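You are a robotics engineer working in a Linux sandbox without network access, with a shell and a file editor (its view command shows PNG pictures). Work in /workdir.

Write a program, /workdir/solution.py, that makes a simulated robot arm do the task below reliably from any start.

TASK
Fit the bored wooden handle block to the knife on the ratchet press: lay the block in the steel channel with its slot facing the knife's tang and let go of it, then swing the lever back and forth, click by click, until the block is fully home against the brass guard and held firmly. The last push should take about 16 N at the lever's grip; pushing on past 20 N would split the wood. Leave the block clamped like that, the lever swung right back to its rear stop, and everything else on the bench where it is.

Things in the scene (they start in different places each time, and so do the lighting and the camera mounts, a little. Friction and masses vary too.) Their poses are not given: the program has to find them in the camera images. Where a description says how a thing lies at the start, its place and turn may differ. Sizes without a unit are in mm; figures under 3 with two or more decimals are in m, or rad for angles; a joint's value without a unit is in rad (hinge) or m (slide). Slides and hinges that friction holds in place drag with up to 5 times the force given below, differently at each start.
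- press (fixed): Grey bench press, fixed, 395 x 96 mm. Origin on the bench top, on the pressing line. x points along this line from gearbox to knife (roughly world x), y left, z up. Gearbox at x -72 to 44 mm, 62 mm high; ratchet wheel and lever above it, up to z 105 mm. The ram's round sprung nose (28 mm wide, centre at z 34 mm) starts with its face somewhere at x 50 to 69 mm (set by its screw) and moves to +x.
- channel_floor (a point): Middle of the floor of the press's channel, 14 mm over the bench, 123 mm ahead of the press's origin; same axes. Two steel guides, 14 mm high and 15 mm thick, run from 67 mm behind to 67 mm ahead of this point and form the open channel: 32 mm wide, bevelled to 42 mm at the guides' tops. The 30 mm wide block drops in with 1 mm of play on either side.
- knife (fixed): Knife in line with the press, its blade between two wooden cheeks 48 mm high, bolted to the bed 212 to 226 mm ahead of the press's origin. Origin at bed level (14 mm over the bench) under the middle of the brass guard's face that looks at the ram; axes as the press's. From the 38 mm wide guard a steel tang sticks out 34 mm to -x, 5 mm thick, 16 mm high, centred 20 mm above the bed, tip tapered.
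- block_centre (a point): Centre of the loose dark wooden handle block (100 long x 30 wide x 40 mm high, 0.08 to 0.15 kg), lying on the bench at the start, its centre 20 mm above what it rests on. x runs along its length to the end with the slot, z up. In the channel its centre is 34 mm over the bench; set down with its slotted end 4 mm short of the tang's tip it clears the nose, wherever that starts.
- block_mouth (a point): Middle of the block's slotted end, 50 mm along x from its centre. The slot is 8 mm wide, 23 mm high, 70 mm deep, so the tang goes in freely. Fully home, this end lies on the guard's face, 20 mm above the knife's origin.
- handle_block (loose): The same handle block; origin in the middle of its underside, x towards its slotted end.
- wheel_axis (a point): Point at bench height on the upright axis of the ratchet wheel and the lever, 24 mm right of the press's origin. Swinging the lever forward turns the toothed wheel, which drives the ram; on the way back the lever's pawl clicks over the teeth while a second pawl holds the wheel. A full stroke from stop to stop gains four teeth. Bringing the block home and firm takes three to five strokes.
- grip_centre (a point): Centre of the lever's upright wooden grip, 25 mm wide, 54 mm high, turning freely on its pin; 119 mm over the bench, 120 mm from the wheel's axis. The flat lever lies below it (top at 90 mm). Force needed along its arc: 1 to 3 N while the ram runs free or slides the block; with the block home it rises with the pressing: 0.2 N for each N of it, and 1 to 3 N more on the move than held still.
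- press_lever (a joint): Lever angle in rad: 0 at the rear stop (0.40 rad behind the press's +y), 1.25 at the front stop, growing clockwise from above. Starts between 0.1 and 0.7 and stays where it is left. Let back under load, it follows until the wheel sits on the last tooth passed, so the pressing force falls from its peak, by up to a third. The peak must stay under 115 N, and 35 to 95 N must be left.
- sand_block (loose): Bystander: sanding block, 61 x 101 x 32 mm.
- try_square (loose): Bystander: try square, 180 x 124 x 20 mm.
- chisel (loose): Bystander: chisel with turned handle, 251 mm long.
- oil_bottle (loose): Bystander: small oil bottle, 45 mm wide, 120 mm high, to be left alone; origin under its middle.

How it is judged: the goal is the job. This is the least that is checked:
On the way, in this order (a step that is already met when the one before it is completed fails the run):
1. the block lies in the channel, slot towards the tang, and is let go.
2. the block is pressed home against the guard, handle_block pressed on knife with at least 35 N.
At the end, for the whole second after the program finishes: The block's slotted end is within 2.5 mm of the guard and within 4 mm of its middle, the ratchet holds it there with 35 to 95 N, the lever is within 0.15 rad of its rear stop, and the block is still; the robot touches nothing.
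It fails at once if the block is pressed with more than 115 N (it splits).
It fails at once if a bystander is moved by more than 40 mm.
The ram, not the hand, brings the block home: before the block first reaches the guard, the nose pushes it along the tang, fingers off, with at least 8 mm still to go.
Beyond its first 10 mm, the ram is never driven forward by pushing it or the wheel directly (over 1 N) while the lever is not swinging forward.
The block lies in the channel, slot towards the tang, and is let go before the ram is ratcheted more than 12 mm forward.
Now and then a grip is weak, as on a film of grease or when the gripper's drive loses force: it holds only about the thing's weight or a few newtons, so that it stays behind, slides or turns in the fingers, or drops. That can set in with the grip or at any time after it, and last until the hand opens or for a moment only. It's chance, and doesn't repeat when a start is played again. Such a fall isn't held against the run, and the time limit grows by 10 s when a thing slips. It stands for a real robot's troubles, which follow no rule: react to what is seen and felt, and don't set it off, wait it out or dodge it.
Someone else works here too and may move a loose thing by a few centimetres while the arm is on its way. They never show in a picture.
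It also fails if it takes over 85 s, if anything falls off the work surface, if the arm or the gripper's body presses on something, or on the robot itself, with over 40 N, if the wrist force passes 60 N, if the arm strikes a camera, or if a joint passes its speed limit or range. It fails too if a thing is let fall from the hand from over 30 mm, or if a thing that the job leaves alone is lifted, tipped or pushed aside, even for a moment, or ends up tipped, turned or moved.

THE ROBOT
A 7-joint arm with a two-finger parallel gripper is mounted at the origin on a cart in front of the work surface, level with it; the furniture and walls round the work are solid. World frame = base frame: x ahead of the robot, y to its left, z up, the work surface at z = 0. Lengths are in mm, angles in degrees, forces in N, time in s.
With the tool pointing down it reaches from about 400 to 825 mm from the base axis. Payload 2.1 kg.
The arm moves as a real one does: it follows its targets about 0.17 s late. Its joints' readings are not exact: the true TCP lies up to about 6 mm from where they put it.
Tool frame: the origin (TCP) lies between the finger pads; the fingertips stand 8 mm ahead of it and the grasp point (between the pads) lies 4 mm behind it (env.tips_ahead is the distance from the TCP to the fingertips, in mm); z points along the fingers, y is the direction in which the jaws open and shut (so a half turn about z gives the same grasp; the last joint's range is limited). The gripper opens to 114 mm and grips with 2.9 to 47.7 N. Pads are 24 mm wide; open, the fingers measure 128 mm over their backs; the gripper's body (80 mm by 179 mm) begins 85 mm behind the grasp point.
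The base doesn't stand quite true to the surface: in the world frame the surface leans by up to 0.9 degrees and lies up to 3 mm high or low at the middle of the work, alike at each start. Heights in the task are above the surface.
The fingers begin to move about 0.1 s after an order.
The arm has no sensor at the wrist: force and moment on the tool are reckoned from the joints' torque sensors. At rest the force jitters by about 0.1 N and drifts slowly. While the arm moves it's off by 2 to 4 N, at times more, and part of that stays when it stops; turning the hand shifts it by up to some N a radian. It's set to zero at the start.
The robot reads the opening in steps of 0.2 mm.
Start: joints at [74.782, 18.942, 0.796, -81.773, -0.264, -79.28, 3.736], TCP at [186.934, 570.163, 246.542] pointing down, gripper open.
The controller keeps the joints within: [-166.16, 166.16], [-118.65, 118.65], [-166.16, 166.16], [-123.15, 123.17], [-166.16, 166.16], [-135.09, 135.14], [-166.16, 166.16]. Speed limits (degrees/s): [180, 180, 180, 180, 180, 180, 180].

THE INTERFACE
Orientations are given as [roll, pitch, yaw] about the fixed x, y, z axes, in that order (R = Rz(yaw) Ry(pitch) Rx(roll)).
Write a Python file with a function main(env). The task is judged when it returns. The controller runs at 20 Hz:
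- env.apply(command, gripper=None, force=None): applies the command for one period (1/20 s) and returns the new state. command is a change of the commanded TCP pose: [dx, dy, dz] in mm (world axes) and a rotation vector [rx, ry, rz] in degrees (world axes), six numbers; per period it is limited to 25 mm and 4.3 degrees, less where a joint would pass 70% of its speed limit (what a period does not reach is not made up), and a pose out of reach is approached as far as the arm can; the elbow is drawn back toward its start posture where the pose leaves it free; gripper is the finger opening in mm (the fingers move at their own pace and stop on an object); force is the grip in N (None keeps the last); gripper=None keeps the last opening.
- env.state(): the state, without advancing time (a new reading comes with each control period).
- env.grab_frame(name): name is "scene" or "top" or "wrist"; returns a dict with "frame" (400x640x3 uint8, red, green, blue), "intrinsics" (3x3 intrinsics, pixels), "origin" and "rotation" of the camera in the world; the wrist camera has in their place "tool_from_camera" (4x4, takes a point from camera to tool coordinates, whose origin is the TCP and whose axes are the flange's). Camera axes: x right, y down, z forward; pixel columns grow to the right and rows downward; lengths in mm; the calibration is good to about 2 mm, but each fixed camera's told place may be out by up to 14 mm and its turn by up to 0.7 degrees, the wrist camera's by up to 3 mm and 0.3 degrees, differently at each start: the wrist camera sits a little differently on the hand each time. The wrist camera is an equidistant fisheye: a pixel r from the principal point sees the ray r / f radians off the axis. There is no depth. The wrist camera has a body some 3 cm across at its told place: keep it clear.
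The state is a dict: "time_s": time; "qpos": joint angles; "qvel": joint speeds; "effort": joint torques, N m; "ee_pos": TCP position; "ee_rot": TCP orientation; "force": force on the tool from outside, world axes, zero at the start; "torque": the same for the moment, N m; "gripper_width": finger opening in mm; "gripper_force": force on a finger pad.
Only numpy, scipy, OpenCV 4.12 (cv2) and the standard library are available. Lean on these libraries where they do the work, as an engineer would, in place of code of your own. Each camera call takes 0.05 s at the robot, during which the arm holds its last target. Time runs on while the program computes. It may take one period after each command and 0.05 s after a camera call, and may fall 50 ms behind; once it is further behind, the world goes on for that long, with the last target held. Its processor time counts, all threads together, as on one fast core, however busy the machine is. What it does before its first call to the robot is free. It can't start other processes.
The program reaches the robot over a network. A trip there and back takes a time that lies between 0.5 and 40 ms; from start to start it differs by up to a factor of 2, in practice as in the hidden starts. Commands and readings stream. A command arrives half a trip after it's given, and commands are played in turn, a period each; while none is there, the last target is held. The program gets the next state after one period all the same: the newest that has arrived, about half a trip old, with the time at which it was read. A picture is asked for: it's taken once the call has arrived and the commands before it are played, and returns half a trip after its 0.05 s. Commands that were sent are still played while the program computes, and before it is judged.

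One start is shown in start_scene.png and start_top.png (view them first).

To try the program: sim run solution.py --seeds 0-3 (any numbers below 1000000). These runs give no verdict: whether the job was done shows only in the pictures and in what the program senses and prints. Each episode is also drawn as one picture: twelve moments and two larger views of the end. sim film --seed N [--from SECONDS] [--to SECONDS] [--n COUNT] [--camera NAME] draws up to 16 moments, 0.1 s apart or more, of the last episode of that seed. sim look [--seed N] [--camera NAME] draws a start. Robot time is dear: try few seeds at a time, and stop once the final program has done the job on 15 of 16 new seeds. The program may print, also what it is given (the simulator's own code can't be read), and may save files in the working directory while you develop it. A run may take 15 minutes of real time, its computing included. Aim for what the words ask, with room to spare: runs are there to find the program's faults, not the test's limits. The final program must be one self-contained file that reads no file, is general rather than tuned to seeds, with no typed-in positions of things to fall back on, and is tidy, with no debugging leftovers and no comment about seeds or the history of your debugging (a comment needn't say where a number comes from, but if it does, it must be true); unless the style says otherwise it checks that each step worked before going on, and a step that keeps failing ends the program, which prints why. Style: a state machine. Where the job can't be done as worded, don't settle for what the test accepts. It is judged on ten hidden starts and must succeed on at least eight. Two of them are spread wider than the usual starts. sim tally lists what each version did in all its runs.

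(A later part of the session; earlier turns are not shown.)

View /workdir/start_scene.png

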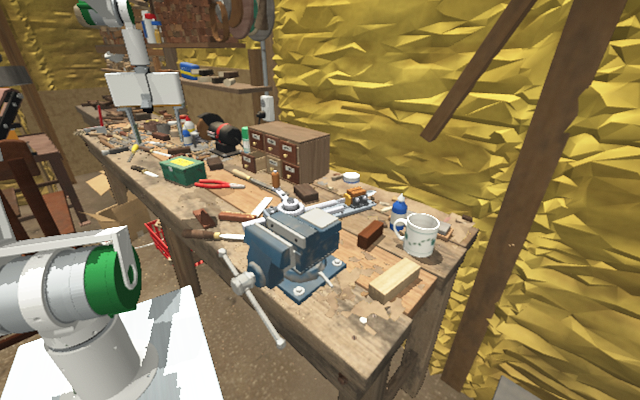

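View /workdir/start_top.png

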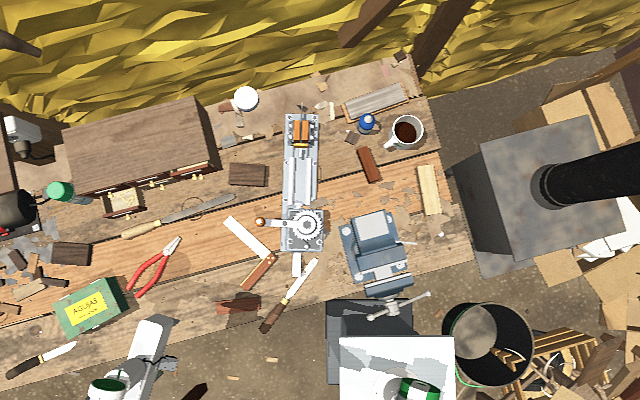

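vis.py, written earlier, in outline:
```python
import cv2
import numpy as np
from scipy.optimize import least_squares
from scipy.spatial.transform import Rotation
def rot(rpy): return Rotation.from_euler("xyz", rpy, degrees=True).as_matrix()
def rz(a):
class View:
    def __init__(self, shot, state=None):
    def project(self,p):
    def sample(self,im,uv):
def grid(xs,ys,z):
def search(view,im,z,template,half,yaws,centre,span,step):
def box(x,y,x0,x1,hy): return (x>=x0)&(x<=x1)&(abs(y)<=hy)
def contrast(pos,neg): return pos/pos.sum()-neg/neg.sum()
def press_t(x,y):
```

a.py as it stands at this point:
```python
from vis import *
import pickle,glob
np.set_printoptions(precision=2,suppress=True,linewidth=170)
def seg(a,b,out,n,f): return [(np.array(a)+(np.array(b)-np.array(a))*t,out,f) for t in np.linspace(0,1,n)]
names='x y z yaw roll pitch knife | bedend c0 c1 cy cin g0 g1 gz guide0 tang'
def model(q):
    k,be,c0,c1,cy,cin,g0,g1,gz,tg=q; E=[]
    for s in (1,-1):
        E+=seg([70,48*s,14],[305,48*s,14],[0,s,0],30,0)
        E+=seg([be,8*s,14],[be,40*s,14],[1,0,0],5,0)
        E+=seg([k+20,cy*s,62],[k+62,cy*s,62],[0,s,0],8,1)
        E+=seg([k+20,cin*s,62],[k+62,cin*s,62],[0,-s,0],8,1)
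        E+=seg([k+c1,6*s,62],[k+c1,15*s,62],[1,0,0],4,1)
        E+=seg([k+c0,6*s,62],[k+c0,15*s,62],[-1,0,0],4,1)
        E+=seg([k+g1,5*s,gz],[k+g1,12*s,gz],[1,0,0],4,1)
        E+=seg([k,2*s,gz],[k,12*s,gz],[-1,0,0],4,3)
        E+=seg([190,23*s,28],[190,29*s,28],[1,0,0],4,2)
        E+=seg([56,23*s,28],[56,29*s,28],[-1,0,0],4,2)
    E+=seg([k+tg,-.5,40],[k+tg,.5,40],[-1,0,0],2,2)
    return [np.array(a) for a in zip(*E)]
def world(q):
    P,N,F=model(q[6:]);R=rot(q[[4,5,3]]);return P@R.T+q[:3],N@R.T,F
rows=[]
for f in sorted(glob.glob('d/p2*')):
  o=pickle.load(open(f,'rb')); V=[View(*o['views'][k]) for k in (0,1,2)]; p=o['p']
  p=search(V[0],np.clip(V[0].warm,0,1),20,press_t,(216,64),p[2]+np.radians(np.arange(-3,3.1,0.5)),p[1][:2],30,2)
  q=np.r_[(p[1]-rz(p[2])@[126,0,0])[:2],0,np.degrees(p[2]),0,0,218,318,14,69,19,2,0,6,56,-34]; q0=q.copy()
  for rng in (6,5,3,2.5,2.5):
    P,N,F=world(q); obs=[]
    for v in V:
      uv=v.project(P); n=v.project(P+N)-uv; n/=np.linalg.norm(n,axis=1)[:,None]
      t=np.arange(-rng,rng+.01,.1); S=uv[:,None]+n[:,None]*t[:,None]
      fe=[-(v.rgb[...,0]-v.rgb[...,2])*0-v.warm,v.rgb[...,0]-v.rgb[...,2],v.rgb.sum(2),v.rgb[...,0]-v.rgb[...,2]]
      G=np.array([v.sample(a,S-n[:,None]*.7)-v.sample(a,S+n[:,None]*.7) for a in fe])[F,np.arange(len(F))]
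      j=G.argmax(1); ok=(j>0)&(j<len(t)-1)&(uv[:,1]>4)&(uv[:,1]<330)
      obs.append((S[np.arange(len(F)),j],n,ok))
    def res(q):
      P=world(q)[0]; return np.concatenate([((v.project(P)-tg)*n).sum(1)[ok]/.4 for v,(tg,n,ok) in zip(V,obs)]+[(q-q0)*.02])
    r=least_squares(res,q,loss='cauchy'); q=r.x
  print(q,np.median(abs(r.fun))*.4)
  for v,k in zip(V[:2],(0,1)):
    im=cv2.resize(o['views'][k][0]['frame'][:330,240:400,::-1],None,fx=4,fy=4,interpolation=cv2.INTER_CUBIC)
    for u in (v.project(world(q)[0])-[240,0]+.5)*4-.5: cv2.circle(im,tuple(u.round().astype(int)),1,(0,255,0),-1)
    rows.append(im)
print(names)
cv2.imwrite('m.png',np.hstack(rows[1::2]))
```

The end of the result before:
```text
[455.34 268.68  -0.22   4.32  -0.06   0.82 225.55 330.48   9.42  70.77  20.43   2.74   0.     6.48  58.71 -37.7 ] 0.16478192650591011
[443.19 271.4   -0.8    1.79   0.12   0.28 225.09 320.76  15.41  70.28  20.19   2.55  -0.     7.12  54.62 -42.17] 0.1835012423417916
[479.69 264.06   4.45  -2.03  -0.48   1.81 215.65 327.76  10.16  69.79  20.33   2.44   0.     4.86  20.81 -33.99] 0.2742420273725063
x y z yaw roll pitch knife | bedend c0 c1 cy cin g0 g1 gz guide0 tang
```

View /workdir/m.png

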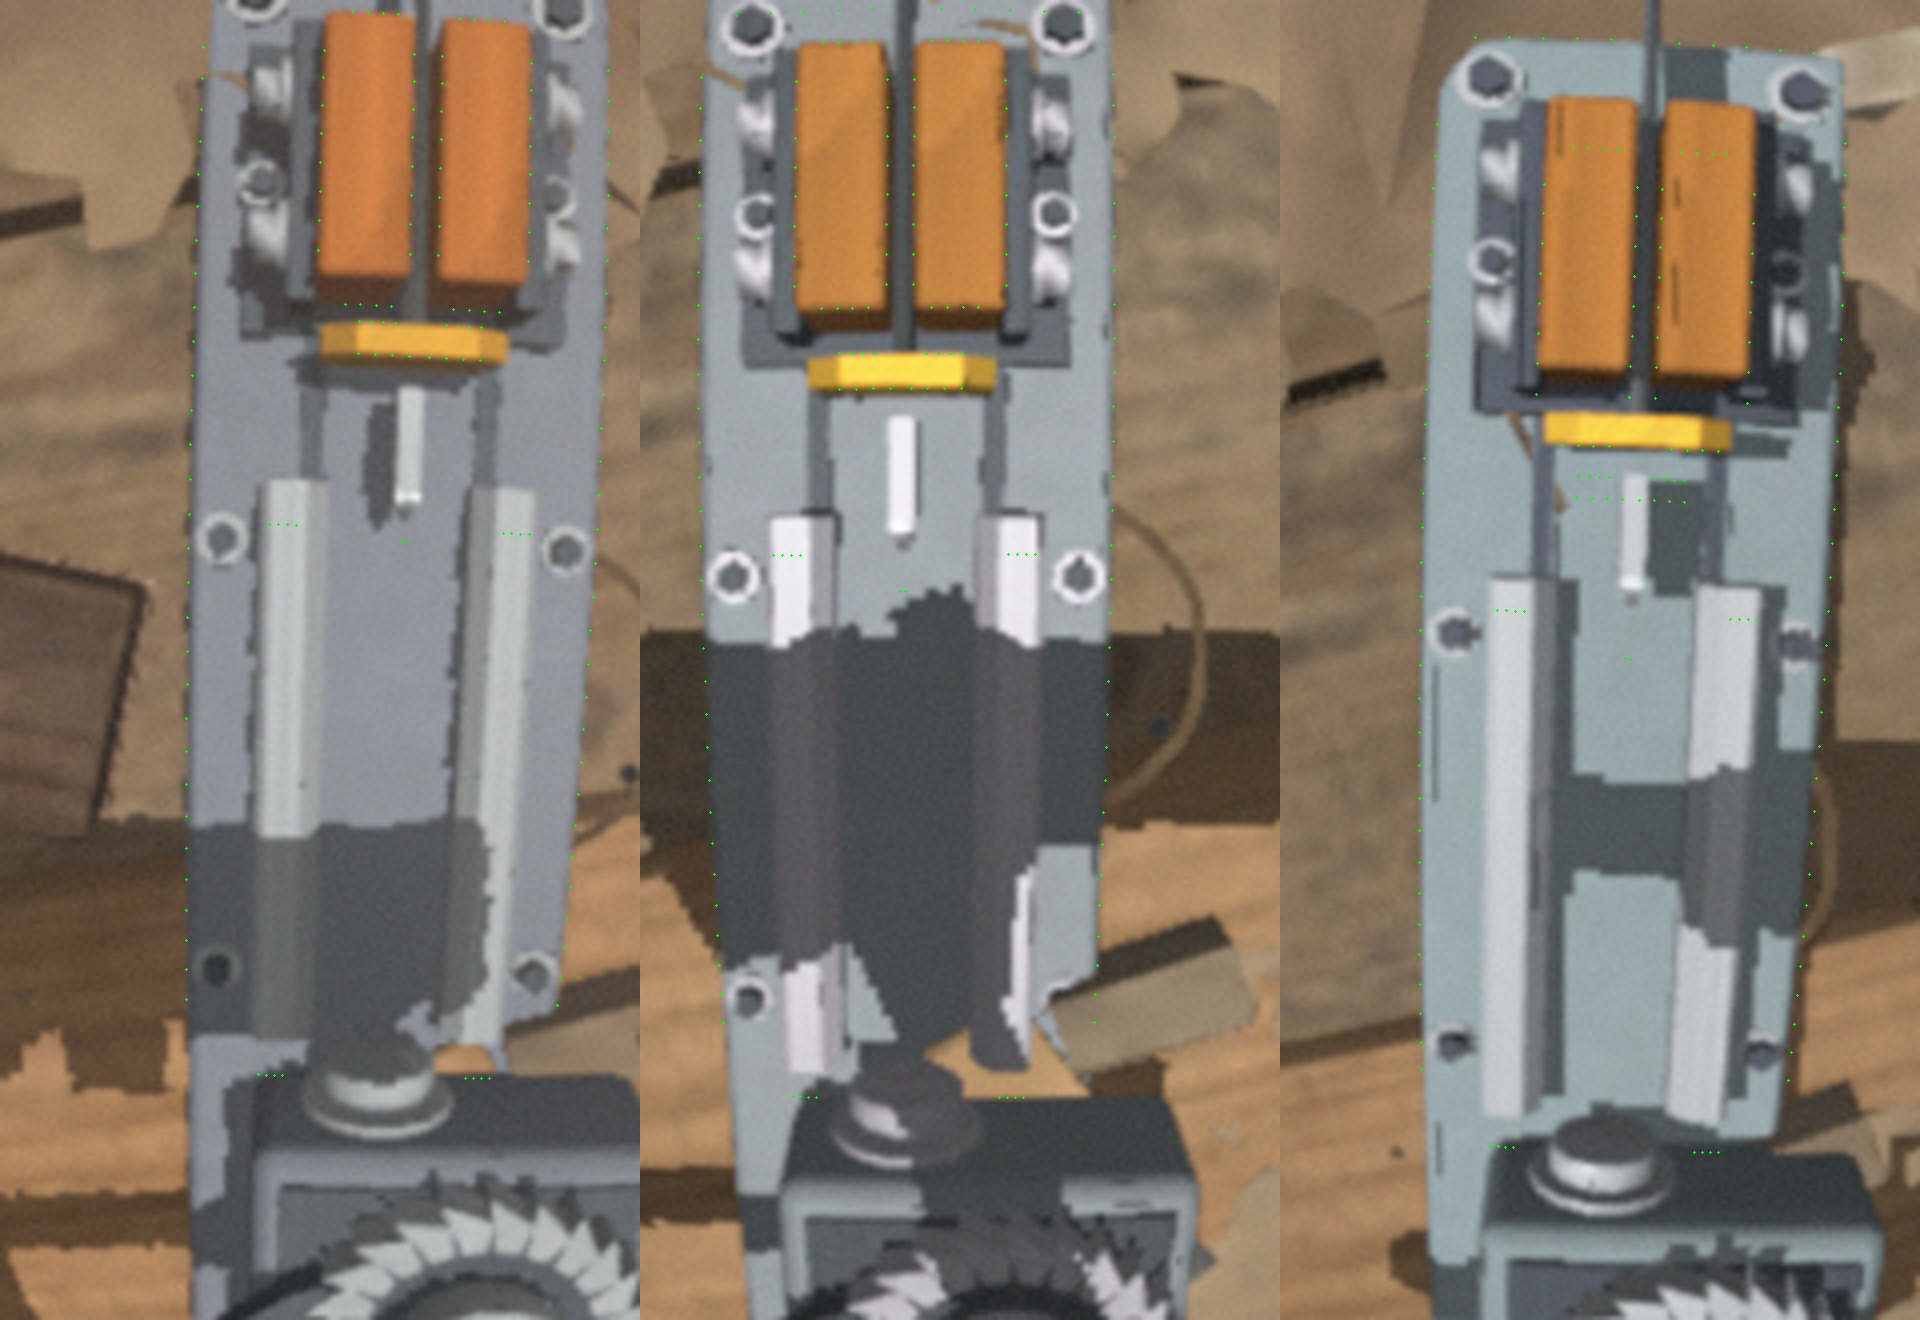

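```bash
cd /workdir; sed -i 's/rz(p\[2\])@\[126,0,0\]/rz(p[2])@[119,0,0]/; s/0,0,218,318,14,69,19,2,0,6,56,-34/0,0,217,319,15,70,20,2.5,0,7,55,-32/; s/for rng in (6,5,3,2.5,2.5)/for rng in (7,5,3,2.5,2.5)/' a.py; python3 a.py
```

View /workdir/m.png

```text
[465.07 269.54   0.98   4.28  -0.06   1.14 215.46 320.9   15.45  70.88  20.41   2.74   0.     6.45  58.81 -29.46] 0.13961088581492426
[450.88 271.55   2.12   1.8    0.09   1.08 216.66 320.56  15.34  70.52  20.22   2.56  -0.     7.13  54.87 -29.52] 0.1821370822657732
[486.98 264.05   0.1   -2.1   -0.62   0.64 219.89 319.82  14.9   70.07  20.25   2.41  -0.     7.02  53.33 -29.93] 0.20311740838305462
x y z yaw roll pitch knife | bedend c0 c1 cy cin g0 g1 gz guide0 tang
```

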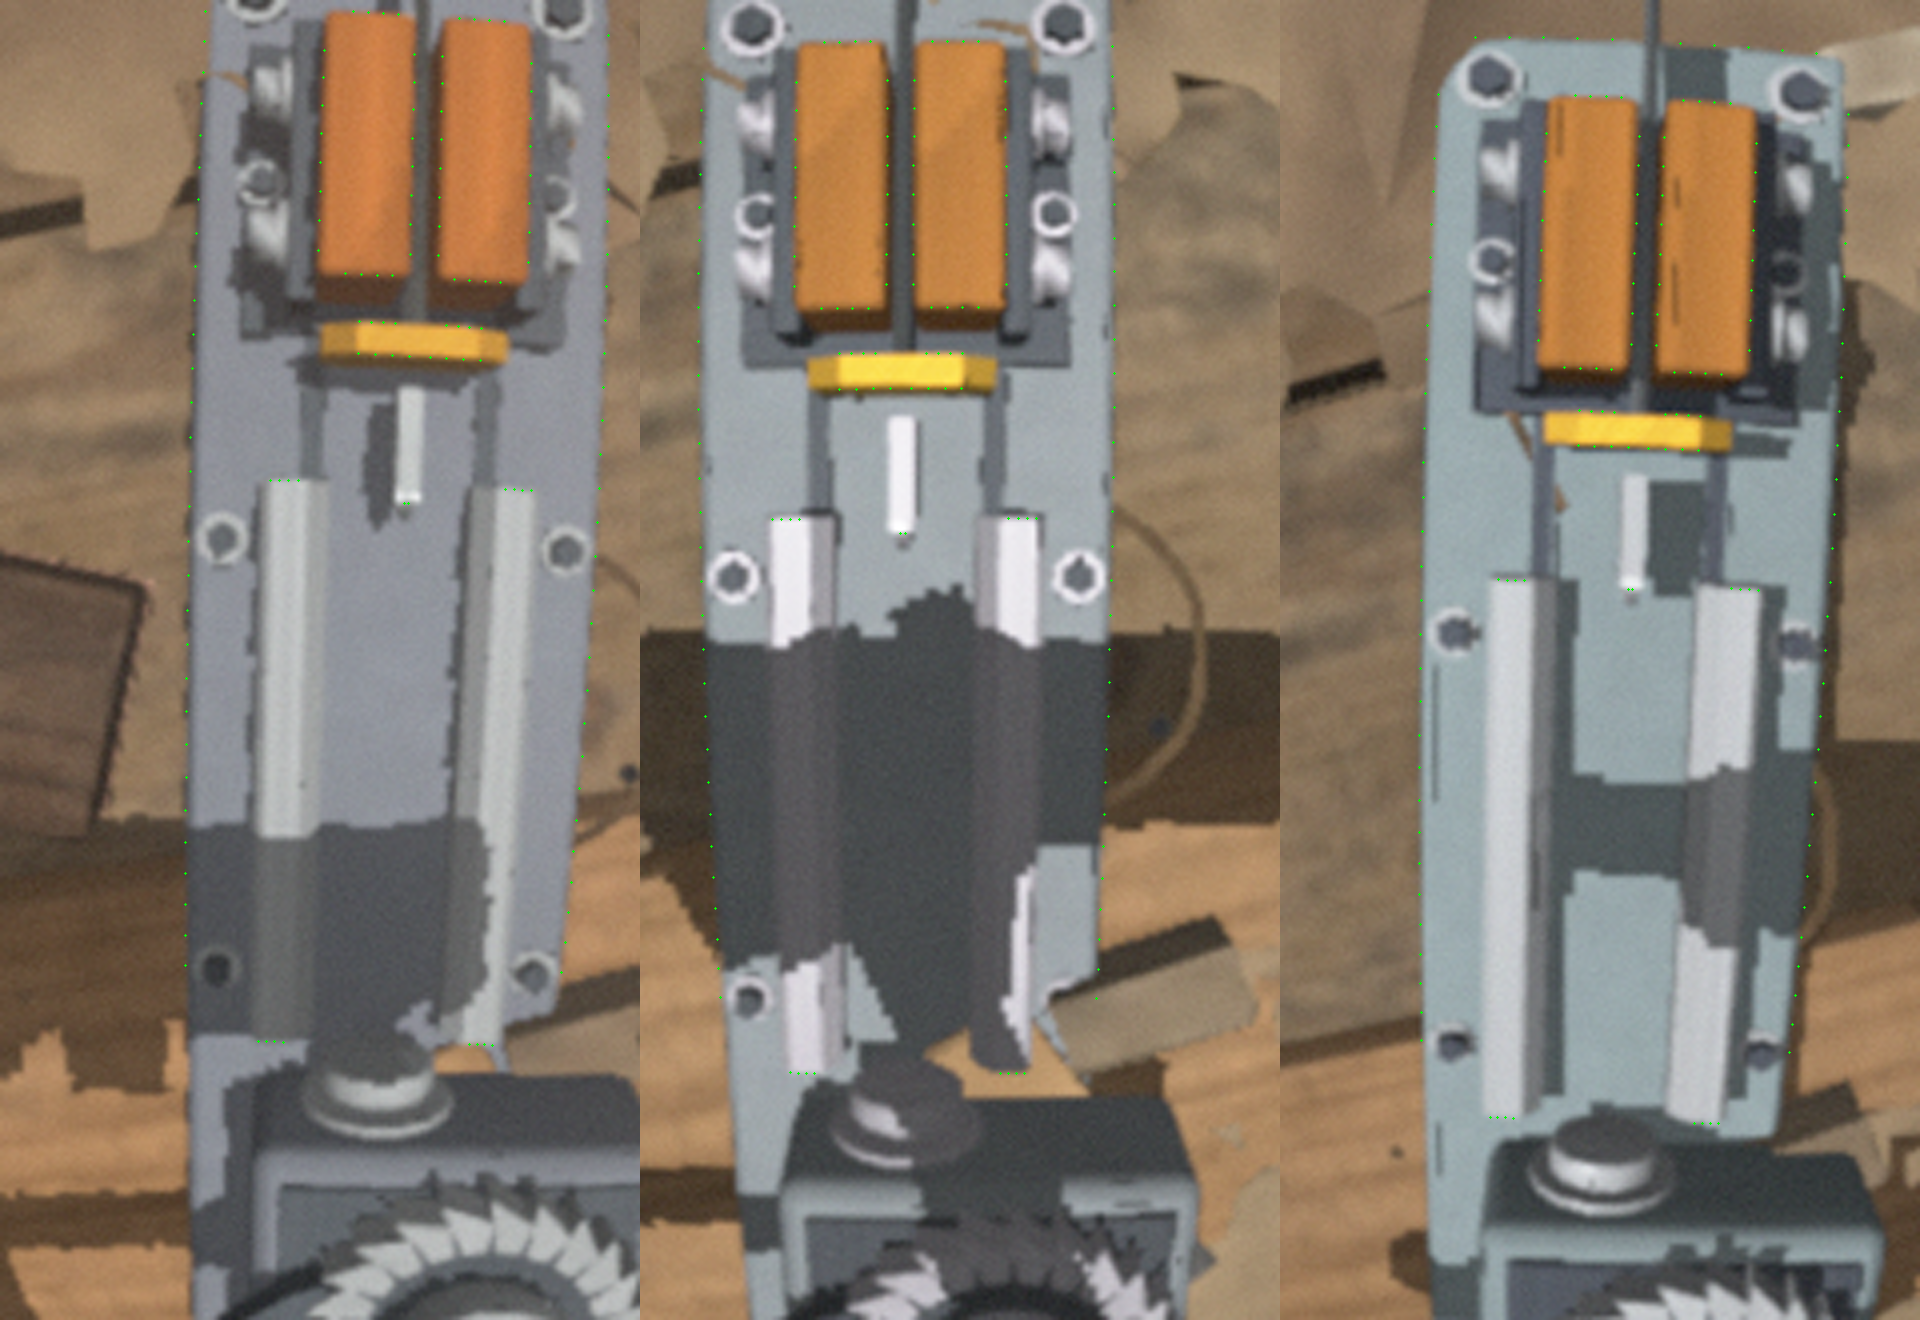

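```bash
cd /workdir; cat > a.py <<'E'
from vis import *
import pickle,glob
o=pickle.load(open(sorted(glob.glob('d/p2*'))[0],'rb'))
V=[(View(o['top']),o['top']),(View(*o['views'][7]),o['views'][7][0]),(View(*o['views'][6]),o['views'][6][0])]
rows=[]
for z in (20,70,95,120,150):
  r=[]
  for v,f in V:
    g=grid(np.arange(800,300,-1.),np.arange(250,-130,-1.),z)
    im=np.ascontiguousarray(v.sample(f['frame'],v.project(g))[...,::-1])
    for x in range(400,800,100): cv2.line(im,(0,800-x),(380,800-x),(0,255,0)); cv2.putText(im,str(x),(0,800-x),0,.4,(0,255,255))
    for y in range(-100,250,100): cv2.line(im,(250-y,0),(250-y,500),(0,255,0)); cv2.putText(im,str(y),(250-y,30),0,.4,(0,255,255))
    cv2.putText(im,f'z={z}',(5,15),0,.5,(255,255,255)); r.append(im)
  rows.append(np.vstack(r))
cv2.imwrite('m.png',np.hstack(rows))
E
python3 a.py
```

View /workdir/m.png

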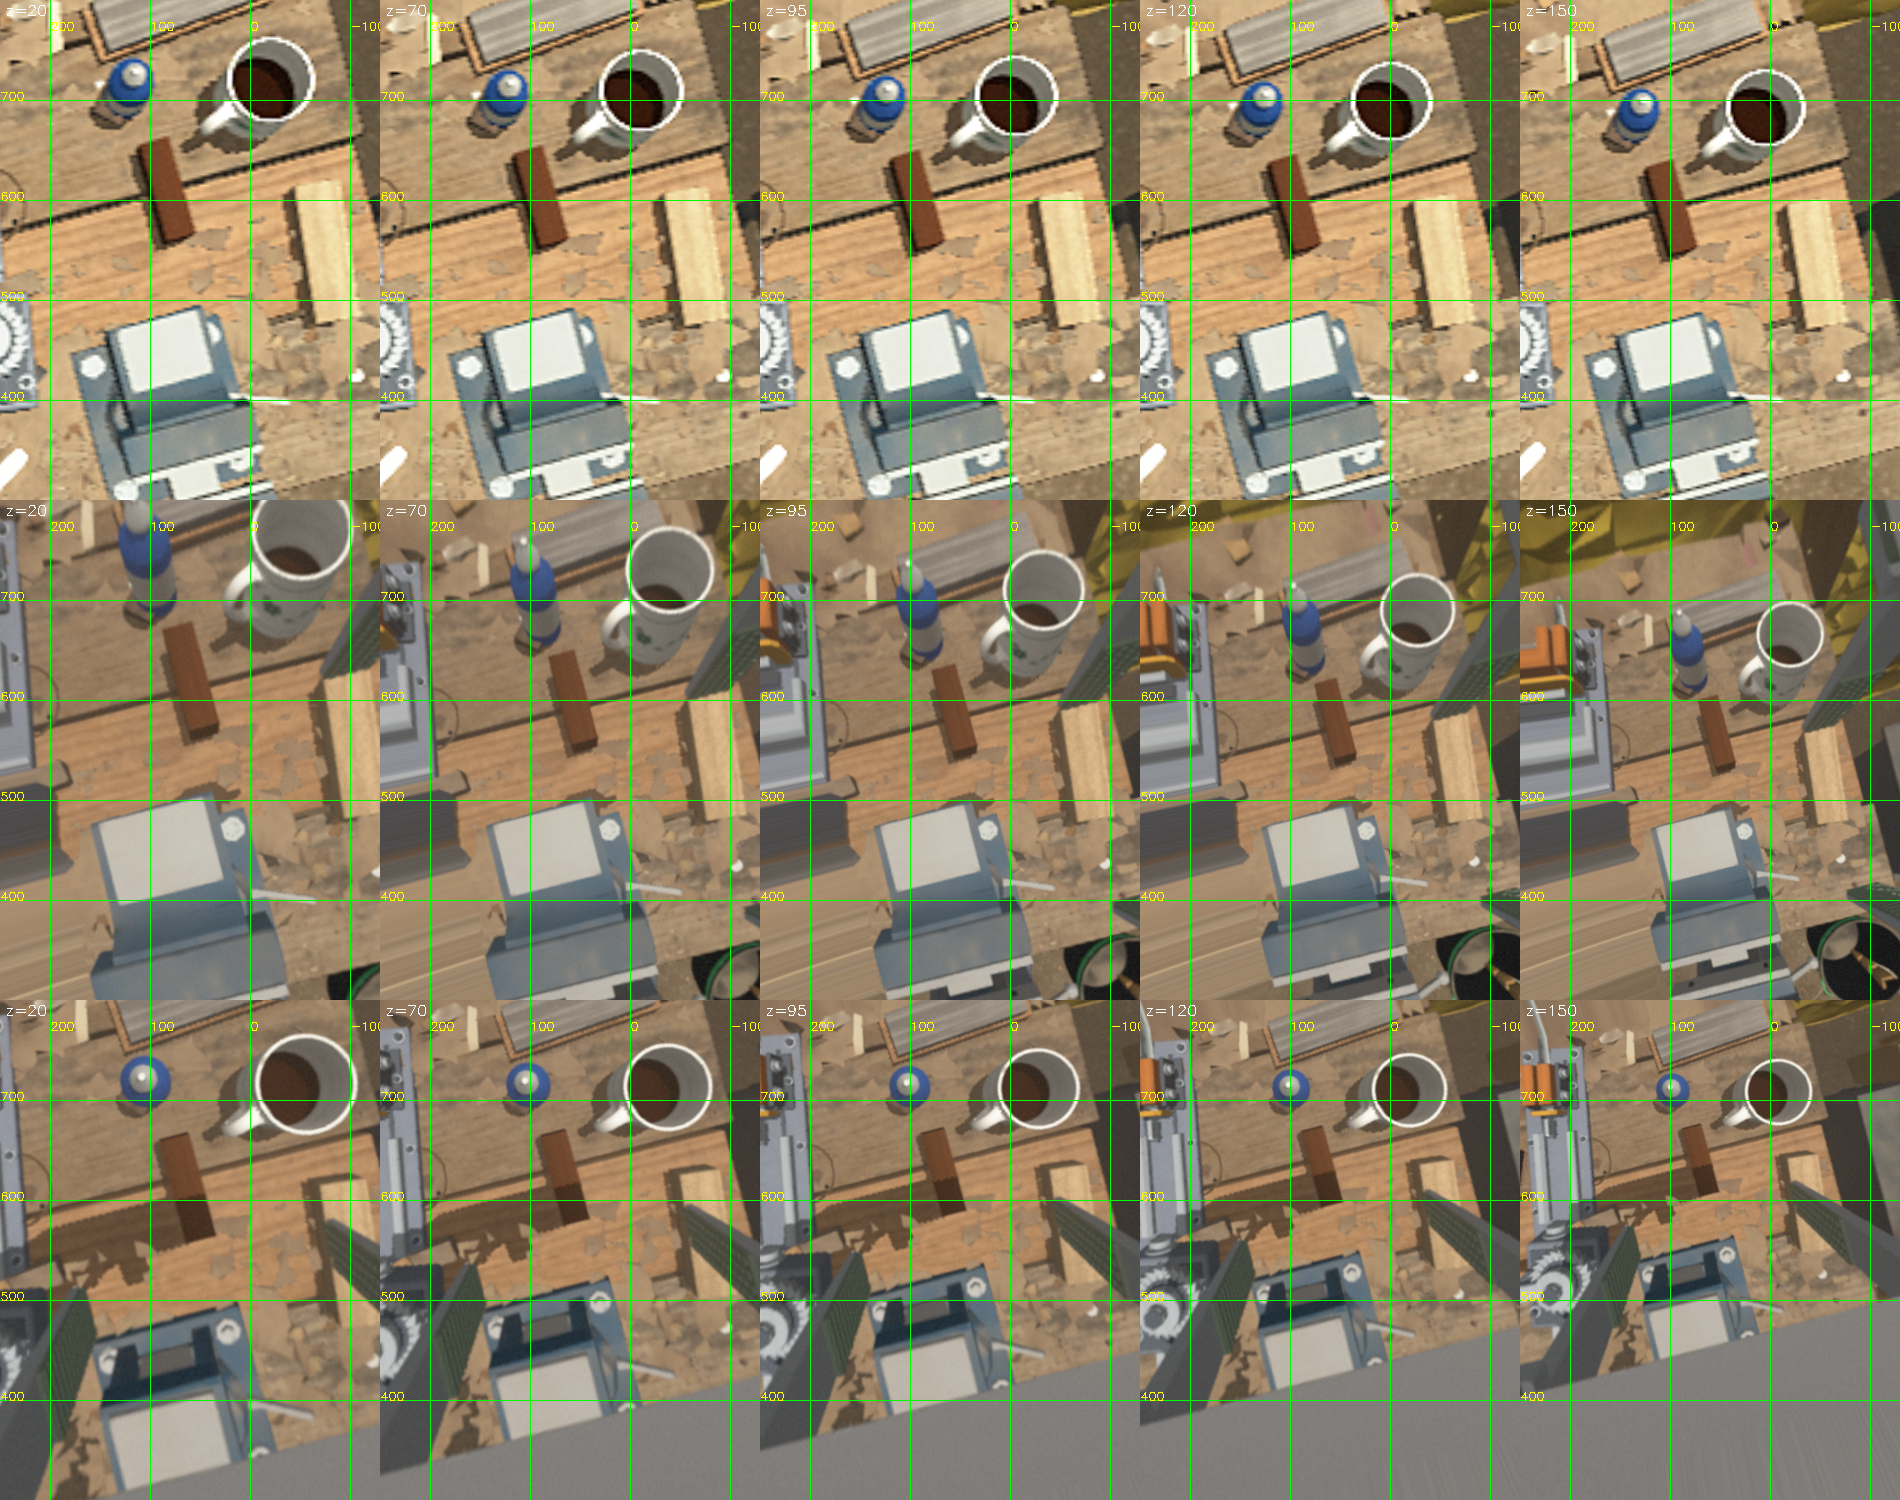

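```bash
cd /workdir; cat > part_vision.py <<'E'
"""Fit the handle block to the knife on the ratchet press.

The job runs as a state machine (class Job). Lengths are in mm, forces in N and angles in
radians, except where they cross the robot's interface.
"""
from collections import namedtuple
from itertools import product

import cv2
import numpy as np
from scipy.optimize import least_squares
from scipy.spatial.transform import Rotation

# The press, in its own frame: x along the pressing line, z from the bench top.
BED_X, BED_HALF_WIDTH, BED_Z = (-75.0, 320.0), 48.0, 14.0
CHANNEL_X, GUIDE_X, GUIDE_Z = 123.0, (56.0, 190.0), 28.0
GUARD_X_RANGE, GUARD_THICKNESS, GUARD_Z, TANG_LENGTH = (212.0, 226.0), 7.0, 55.0, 34.0
CHEEK_X, CHEEK_Y, CHEEK_Z = (15.0, 70.0), (2.5, 20.3), 62.0  # x counts from the guard's face
WHEEL_AXIS, LEVER_RADIUS = np.array([0.0, -24.0, 0.0]), 120.0
LEVER_REAR_BEARING, LEVER_TRAVEL = np.pi / 2 + 0.40, 1.25
GRIP_WIDTH, GRIP_Z, GRIP_HEIGHT = 25.0, 119.0, 54.0
BLOCK_HALF = np.array([50.0, 15.0, 20.0])

# The hand.
BODY_HALF, BODY_BEHIND_TCP = (40.0, 90.0), 89.0
PERIOD = 0.05
UP = np.array([0.0, 0.0, 1.0])


# ------------------------------------------------------------------ geometry

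class Pose(namedtuple("Pose", "pos rot")):
    """A frame: its origin and rotation matrix."""

    @classmethod
    def of(cls, q):
        """From x, y, z, roll, pitch, yaw."""
        return cls(np.array(q[:3], float), Rotation.from_euler("xyz", q[3:6]).as_matrix())

    @property
    def vector(self):
        return np.r_[self.pos, Rotation.from_matrix(self.rot).as_euler("xyz")]

    @property
    def yaw(self):
        return np.arctan2(self.rot[1, 0], self.rot[0, 0])

    def to_world(self, points):
        return np.asarray(points, float) @ self.rot.T + self.pos

    def to_local(self, points):
        return (np.asarray(points, float) - self.pos) @ self.rot

    def attach(self, child):
        return Pose(self.to_world(child.pos), self.rot @ child.rot)

    def relative(self, other):
        return Pose(self.to_local(other.pos), self.rot.T @ other.rot)


def level_pose(pos, yaw):
    return Pose.of([*pos, 0, 0, yaw])


def hand_down(pos, yaw):
    return Pose.of([*pos, np.pi, 0, yaw])


def tool_pose(state):
    return Pose.of([*state["ee_pos"], *np.radians(state["ee_rot"])])


def plane_grid(xs, ys, z):
    x, y = np.meshgrid(xs, ys, indexing="ij")
    return np.dstack([x, y, np.full(x.shape, float(z))])


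def lever_direction(angle):
    """Unit vector from the wheel's axis to the grip, in the press's frame."""
    bearing = LEVER_REAR_BEARING - angle
    return np.array([np.cos(bearing), np.sin(bearing), 0.0])


def grip_point(angle):
    return WHEEL_AXIS + LEVER_RADIUS * lever_direction(angle) + GRIP_Z * UP


# -------------------------------------------------------------------- vision

class View:
    """A picture with its camera, and colour layers that shadows hardly change."""

    def __init__(self, shot, state):
        self.intrinsics = np.asarray(shot["intrinsics"], float)
        self.fisheye = "tool_from_camera" in shot
        rgb = cv2.GaussianBlur(shot["frame"].astype(np.float32), (0, 0), 0.7)
        log = np.log(rgb + 2)
        self.red = log[..., 0] - log[..., 1]
        self.warm = log[..., 0] - log[..., 2]
        self.grey = -self.warm
        self.handle_wood = np.clip(np.minimum(self.red, self.warm - self.red + 0.1), 0.2, 0.7)
        self.orange = (rgb[..., 0] - rgb[..., 2]) / 200
        self.bright = rgb.mean(axis=2) / 150
        self.hidden = np.zeros(self.red.shape, np.float32)
        if self.fisheye:
            mount, tool = np.asarray(shot["tool_from_camera"]), tool_pose(state)
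            self.camera = tool.attach(Pose(mount[:3, 3], mount[:3, :3]))
            self.hide_hand(tool, state["gripper_width"])
        else:
            self.camera = Pose.of([*shot["origin"], *np.radians(shot["rotation"])])

    def hide_hand(self, tool, opening):
        for side in (-1, 1):
            corners = [(x, side * (opening / 2 + y), z) for x in (-15, 15)
                       for y, z in ((-2, 11), (10, 11), (-2, -90), (30, -90))]
            self.hide(tool.to_world(corners))
        self.hidden[int(0.84 * len(self.hidden)):] = 1

    def hide(self, corners):
        outline = cv2.convexHull(self.project(corners).round().astype(np.int32))
        cv2.fillConvexPoly(self.hidden, outline, 1.0)

    def project(self, points):
        ray = self.camera.to_local(points)
        if self.fisheye:
            off_axis = np.hypot(ray[..., 0], ray[..., 1]) + 1e-9
            scale = np.arctan2(off_axis, ray[..., 2]) / off_axis
        else:
            scale = 1 / ray[..., 2]
        return ray[..., :2] * scale[..., None] * np.diag(self.intrinsics)[:2] + self.intrinsics[:2, 2]

    @staticmethod
    def sample(layer, pixels, outside=0.0):
        pixels = np.atleast_2d(pixels[..., 0]), np.atleast_2d(pixels[..., 1])
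        return cv2.remap(layer, *(p.astype(np.float32) for p in pixels), cv2.INTER_LINEAR,
                         borderMode=cv2.BORDER_CONSTANT, borderValue=outside)


def rectangle(x, y, x_range, half_width):
    return (x >= x_range[0]) & (x <= x_range[1]) & (np.abs(y) <= half_width)


def contrast(inside, outside):
    return inside / inside.sum() - outside / outside.sum()


def press_template(x, y):
    """Grey bed on a wooden bench, with the cheeks at its far end; centred on the channel."""
    x = x + CHANNEL_X
    cheeks = rectangle(x, y, (228, 300), 24)
    around = rectangle(x, y, (50, BED_X[1] + 16), 64) & ~rectangle(x, y, BED_X, BED_HALF_WIDTH)
    return (contrast(around, rectangle(x, y, BED_X, 46) & ~cheeks)
            + 0.3 * contrast(cheeks, rectangle(x, y, (150, BED_X[1]), 46) & ~cheeks))


def block_template(x, y):
    return contrast(rectangle(x, y, (-49, 49), 14),
                    rectangle(x, y, (-64, 64), 30) & ~rectangle(x, y, (-53, 53), 19))


def match_template(view, layer, template, half_size, centre, span, yaws, step):
    """Slide and turn a template over the level plane through centre: (score, best pose)."""
    xs, ys = (np.arange(-half, half + 1, step) for half in half_size)
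    kernel = template(*np.meshgrid(xs, ys, indexing="ij")).astype(np.float32)
    area = plane_grid(*(np.arange(-span - half, span + half + 1, step) for half in half_size), 0)
    best = (-np.inf, None)
    for yaw in yaws:
        points = level_pose(centre, yaw).to_world(area)
        scores = cv2.matchTemplate(view.sample(layer, view.project(points), 0.25), kernel, cv2.TM_CCORR)
        i, j = np.unravel_index(scores.argmax(), scores.shape)
        if scores[i, j] > best[0]:
            best = (scores[i, j], level_pose(points[i + len(xs) // 2, j + len(ys) // 2], yaw))
    return best


def edge(start, end, outward, count, layer):
    """Points on a model edge, across which the named layer falls in the outward direction."""
    return [(point, outward, layer) for point in np.linspace(start, end, count)]


def find_edges(view, points, outward, layers, reach):
    """Search across each projected edge point: (pixels found, image normals, validity)."""
    pixels = view.project(points)
    normals = view.project(points + outward) - pixels
    normals /= np.linalg.norm(normals, axis=1, keepdims=True)
    offsets = np.arange(-reach - 0.8, reach + 0.81, 0.2)
    lines = pixels[:, None] + normals[:, None] * offsets[:, None]
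    profiles = np.zeros(lines.shape[:2])
    for name in set(layers):
        profiles[layers == name] = view.sample(getattr(view, name), lines[layers == name])
    falls = profiles[:, :-8] - profiles[:, 8:]
    best = falls.argmax(axis=1)
    visible = view.sample(view.hidden, lines, 1.0).max(axis=1) == 0
    found = (best > 0) & (best < falls.shape[1] - 1) & (falls.max(axis=1) > 0.06)
    return lines[np.arange(len(best)), best + 4], normals, visible, found & visible


def fit_edges(view, model, prior, sigma, reaches):
    """Fit model(q) -> (pose, shift of each point, edges) to the picture.

    Returns q and the share of the visible edge points that lie within a pixel of an edge.
    """
    q = np.array(prior, float)
    for reach in reaches:
        place, outward, layers = model(q)
        targets, normals, visible, valid = find_edges(view, place(q), outward, layers, reach)

        def misfit(q):
            return ((view.project(place(q)) - targets) * normals).sum(axis=1)[valid]

        def residuals(q):
            robust = misfit(q)
            robust = np.sign(robust) * np.sqrt(np.log1p((robust / softness) ** 2))
            return np.r_[robust, (q - prior) / sigma]

        softness = reach / 4
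        q = least_squares(residuals, q, x_scale=sigma, method="lm", xtol=1e-4, ftol=1e-4).x
    return q, np.sum(np.abs(misfit(q)) < 1.0) / max(visible.sum(), 20)


def press_edges():
    """Edges of the press, and edges of the knife with the guard's face at x = 0."""
    press, knife = [], []
    for s in (-1, 1):
        y = s * BED_HALF_WIDTH
        press += edge([75, y, BED_Z], [305, y, BED_Z], [0, s, 0], 30, "grey")
        press += edge([BED_X[1], 8 * s, BED_Z], [BED_X[1], 38 * s, BED_Z], [1, 0, 0], 7, "grey")
        for x, way in zip(GUIDE_X, (-1, 1)):
            press += edge([x, 23 * s, GUIDE_Z], [x, 29 * s, GUIDE_Z], [way, 0, 0], 3, "bright")
        for y, way in zip(CHEEK_Y, (-s, s)):
            knife += edge([20, y * s, CHEEK_Z], [64, y * s, CHEEK_Z], [0, way, 0], 6, "orange")
        for x, way in zip(CHEEK_X, (-1, 1)):
            knife += edge([x, 6 * s, CHEEK_Z], [x, 16 * s, CHEEK_Z], [way, 0, 0], 4, "orange")
        for x, way in zip((0, GUARD_THICKNESS), (-1, 1)):
            knife += edge([x, 4 * s, GUARD_Z], [x, 11 * s, GUARD_Z], [way, 0, 0], 4, "orange")
    return press, knife


def fit_press(view, press, guard_x, sigma, reaches):
    """Refine the press's pose and the guard's place on it: (pose, guard x, quality)."""
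    fixed, knife = press_edges()
    points, outward, layers = (np.array(column) for column in zip(*fixed, *knife))
    slides = np.outer(np.arange(len(points)) >= len(fixed), [1, 0, 0])
    middle = np.array([CHANNEL_X, 0, 0])

    def place(q):
        return Pose.of(q).to_world(points + q[6] * slides - middle)

    def model(q):
        return place, outward @ Pose.of(q).rot.T, layers

    prior = np.r_[Pose(press.to_world(middle), press.rot).vector, guard_x]
    q, quality = fit_edges(view, model, prior, np.array(sigma), reaches)
    return Pose(Pose.of(q).to_world(-middle), Pose.of(q).rot), q[6], quality


def scan_guard(view, press):
    """The guard's place along the press, from where the cheeks' tops show best."""
    xs = np.arange(GUARD_X_RANGE[0] - 8, GUARD_X_RANGE[1] + 8)
    along = np.arange(xs[0] + CHEEK_X[0], xs[-1] + CHEEK_X[1])
    tops = press.to_world(plane_grid(along, [-14, -9, 9, 14], CHEEK_Z))
    profile = view.sample(view.red, view.project(tops)).mean(axis=1)
    return xs[np.convolve(profile, np.ones(int(CHEEK_X[1] - CHEEK_X[0])), "valid").argmax()]


def box_outline(half, eye):
    """The edges of a box that form its silhouette as seen from eye, in the box's frame."""
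    edges = []
    for along, (s, t) in product(range(3), product((-1, 1), repeat=2)):
        a, b = np.eye(3)[(along + 1) % 3] * s, np.eye(3)[(along + 2) % 3] * t
        corner, run = (a + b) * half, np.eye(3)[along] * (half[along] - 3)
        if ((eye - corner) @ a > 0) != ((eye - corner) @ b > 0):
            outward = np.cross(run, eye - corner)
            outward *= np.sign(outward @ corner) / np.linalg.norm(outward)
            edges += edge(corner - run, corner + run, outward, (24, 12, 3)[along], "red")
    return edges


def fit_block(view, block, sigma, reaches, half=BLOCK_HALF):
    """Refine the pose of the block's centre: (pose, quality)."""
    def model(q):
        pose = Pose.of(q)
        points, outward, layers = map(np.array, zip(*box_outline(half, pose.to_local(view.camera.pos))))
        return lambda q: Pose.of(q).to_world(points), outward @ pose.rot.T, layers

    q, quality = fit_edges(view, model, block.vector, np.array(sigma), reaches)
    return Pose.of(q), quality


def block_corners(block, margin=0.0):
    return block.to_world(np.array(list(product((-1, 1), repeat=3))) * (BLOCK_HALF + margin))


def search_block(view, press, centre, span, step):
    """Look for the block around centre, disregarding the knife's cheeks: (score, pose)."""
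    cheeks = press.to_world(list(product((222, 305), (-25, 25), (30, CHEEK_Z))))
    layer = np.where(view.hidden > 0, np.float32(0.3), view.handle_wood)
    cv2.fillConvexPoly(layer, cv2.convexHull(view.project(cheeks).astype(np.int32)), 0.2)
    yaws = np.arctan2(centre[1], centre[0]) + np.radians(np.arange(-90, 90, 6))
    return match_template(view, layer, block_template, (64, 32), centre, span, yaws, step)


def find_lever(view, press):
    """The lever's angle, from where on its arc the wooden grip shows best: (score, angle)."""
    angles = np.arange(-0.1, LEVER_TRAVEL + 0.1, 0.01)
    heights = np.linspace(-0.4, 0.4, 5) * GRIP_HEIGHT
    turns = np.linspace(0, 2 * np.pi, 12, endpoint=False)
    ring = np.array([(np.cos(t), np.sin(t), 0) for t in turns]) * (GRIP_WIDTH / 2 - 2)
    skin = (ring[None] + np.outer(heights, UP)[:, None]).reshape(-1, 3)
    points = press.to_world(np.array([grip_point(a) for a in angles])[:, None] + skin)
    scores = view.sample(view.handle_wood, view.project(points), 0.2).mean(axis=1)
    return scores.max() - np.median(scores), angles[scores.argmax()]


def tall_clearance(top, block, shifts):
    """For grasps shifted along the block: room between the hand's body and tall things.

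    The tall things near the block (bottle, mug, vice) are those not of a wood colour.
    """
    step = 2.0
    axis = np.arange(-150, 151, step)
    plane = level_pose([*block.pos[:2], 0], block.yaw).to_world(plane_grid(axis, axis, 120))
    tall = (top.sample(top.warm, top.project(plane), 1.0) < 0.1).astype(np.uint8)
    tall = cv2.morphologyEx(tall, cv2.MORPH_OPEN, np.ones((5, 5), np.uint8))
    room = step * (cv2.distanceTransform(1 - tall, cv2.DIST_L2, 3) - cv2.distanceTransform(tall, cv2.DIST_L2, 3))
    x, y = np.meshgrid(axis, axis, indexing="ij")
    return np.array([room[rectangle(x - s, y, (-BODY_HALF[0], BODY_HALF[0]), BODY_HALF[1])].min() for s in shifts])

E
cat > a.py <<'E'
from part_vision import *
import pickle,glob,time
np.set_printoptions(precision=2,suppress=True,linewidth=170)
pv=lambda p:np.r_[p.pos,np.degrees(p.vector[3:])]
for f in sorted(glob.glob('d/p2*')):
  o=pickle.load(open(f,'rb')); top=View(o['top'],None); t=time.time()
  sc,p=match_template(top,np.clip(top.warm,0,1),press_template,(216,64),[600,200,20],300,np.radians(np.arange(-36,37,3)),4)
  sc,p=match_template(top,np.clip(top.warm,0,1),press_template,(216,64),p.pos,16,p.yaw+np.radians(np.arange(-3,3.1,.5)),2)
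  p=level_pose(p.to_world([-CHANNEL_X,0,-20]),p.yaw); print('top',sc,pv(p),find_lever(top,p),time.time()-t)
  for k in (0,2,1):
    v=View(*o['views'][k]); t=time.time()
    sc,w=match_template(v,np.clip(v.warm,0,1),press_template,(216,64),p.to_world([CHANNEL_X,0,20]),40,p.yaw+np.radians(np.arange(-3,3.1,1)),2)
    w=level_pose(w.to_world([-CHANNEL_X,0,-20]),w.yaw); g=scan_guard(v,w); print('   c',pv(w),g)
    w,g,ql=fit_press(v,w,g,[10,10,4,.01,.01,.05,10],(8,4,2.5)); print(k,sc,pv(w),g,ql,time.time()-t)
  sc,b=search_block(top,p,[600,200,30],300,4); print('blk',sc,pv(b),tall_clearance(top,b,[-20,0,20]))
  for k in (3,4,6):
    v=View(*o['views'][k]); t=time.time()
    sc,c=search_block(v,w,b.pos,90,3); c=level_pose([*c.pos[:2],20],c.yaw)
    c,ql=fit_block(v,c,[10,10,3,.01,.01,.2],(7,4,2.5)); print(k,sc,pv(c),ql,time.time()-t)
E
python3 a.py
```

```text
top 0.6444511 [453.1  287.23  -0.     0.     0.     5.  ] (np.float32(0.18585551), np.float64(0.34999999999999976)) 0.15848135948181152
   c [460.31 269.84   0.     0.     0.     4.  ] 221.0
0 0.59359485 [465.23 269.65   0.07  -0.07   0.51   4.28] 216.10530073802326 0.9765625 0.04772591590881348
   c [462.3  269.98   0.     0.     0.     4.  ] 219.0
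2 0.6123722 [465.12 269.57  -0.14  -0.08   0.5    4.31] 216.0876415594303 0.9859154929577465 0.04697751998901367
   c [456.32 269.56   0.     0.     0.     4.  ] 224.0
1 0.571622 [456.27 268.75  -2.09  -0.12   0.34   4.32] 225.46584544992965 0.92 0.048631906509399414
blk 0.29472336 [608.85  84.89  30.     0.     0.    18.43] [15.28 -5.73 -9.3 ]
3 0.174332 [613.65  61.97  12.16  -0.93   0.05  15.16] 0.9230769230769231 0.03830265998840332
4 0.18695316 [613.55  63.64  14.82   0.02   0.01  14.97] 0.8717948717948718 0.039320945739746094
6 0.16853419 [613.31  63.46  10.06   0.02   0.08  14.79] 0.8205128205128205 0.03734445571899414
top 0.55037403 [447.65 260.11   0.     0.     0.     3.  ] (np.float32(0.061518252), np.float64(0.3899999999999998)) 0.14486908912658691
   c [447.27 270.25   0.     0.     0.     2.  ] 220.0
0 0.5801157 [451.   271.81   1.52   0.09   0.57   1.76] 217.0098263145565 0.971830985915493 0.0503389835357666
   c [447.27 270.25   0.     0.     0.     2.  ] 220.0
2 0.58655256 [450.84 271.9    0.63   0.07   0.47   1.73] 217.2834514305804 0.9436619718309859 0.051511287689208984
   c [443.27 270.11   0.     0.     0.     2.  ] 224.0
1 0.5680299 [443.28 271.51  -1.06  -0.05   0.27   1.73] 225.14766064054336 0.9 0.05838179588317871
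blk 0.2902385 [611.38  74.91  30.     0.     0.    42.43] [-9.55 -9.55 -9.55]
3 0.21698326 [595.15 104.22  15.43   0.91  -0.13  41.9 ] 0.9615384615384616 0.05116462707519531
4 0.2242637 [594.66 103.17  16.37  -0.11   0.06  41.86] 0.9871794871794872 0.05205893516540527
6 0.21121186 [595.18 102.93  12.37   0.01  -0.    41.83] 0.9615384615384616 0.05146622657775879
top 0.58001167 [501.02 270.15   0.     0.     0.    -1.  ] (np.float32(0.07562265), np.float64(0.31999999999999984)) 0.18001008033752441
   c [484.74 262.86   0.     0.     0.    -2.  ] 221.0
0 0.5998558 [487.16 263.66   1.12  -0.47   0.66  -2.06] 219.59939618803415 0.9859154929577465 0.0634458065032959
   c [484.74 262.86   0.     0.     0.    -2.  ] 222.0
2 0.59738284 [486.75 263.69  -0.05  -0.47   0.35  -2.  ] 220.19818734001205 0.9859154929577465 0.0666348934173584
   c [482.74 262.93   0.     0.     0.    -2.  ] 223.0
1 0.58859867 [486.74 264.1   -0.57  -0.6    0.65  -2.07] 220.09320590939797 0.9859154929577465 0.0462338924407959
blk 0.28894562 [586.52 110.5   30.     0.     0.    36.43] [ 7.64 15.28  1.91]
3 0.2625609 [587.    90.06  13.    -0.14   0.13  31.46] 1.0 0.045189857482910156
4 0.24635462 [585.92  90.62  14.04   0.12  -0.05  31.17] 0.9871794871794872 0.04327034950256348
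6 0.2622125 [587.08  89.74  12.29   0.09   0.28  31.35] 1.0 0.03978753089904785
```

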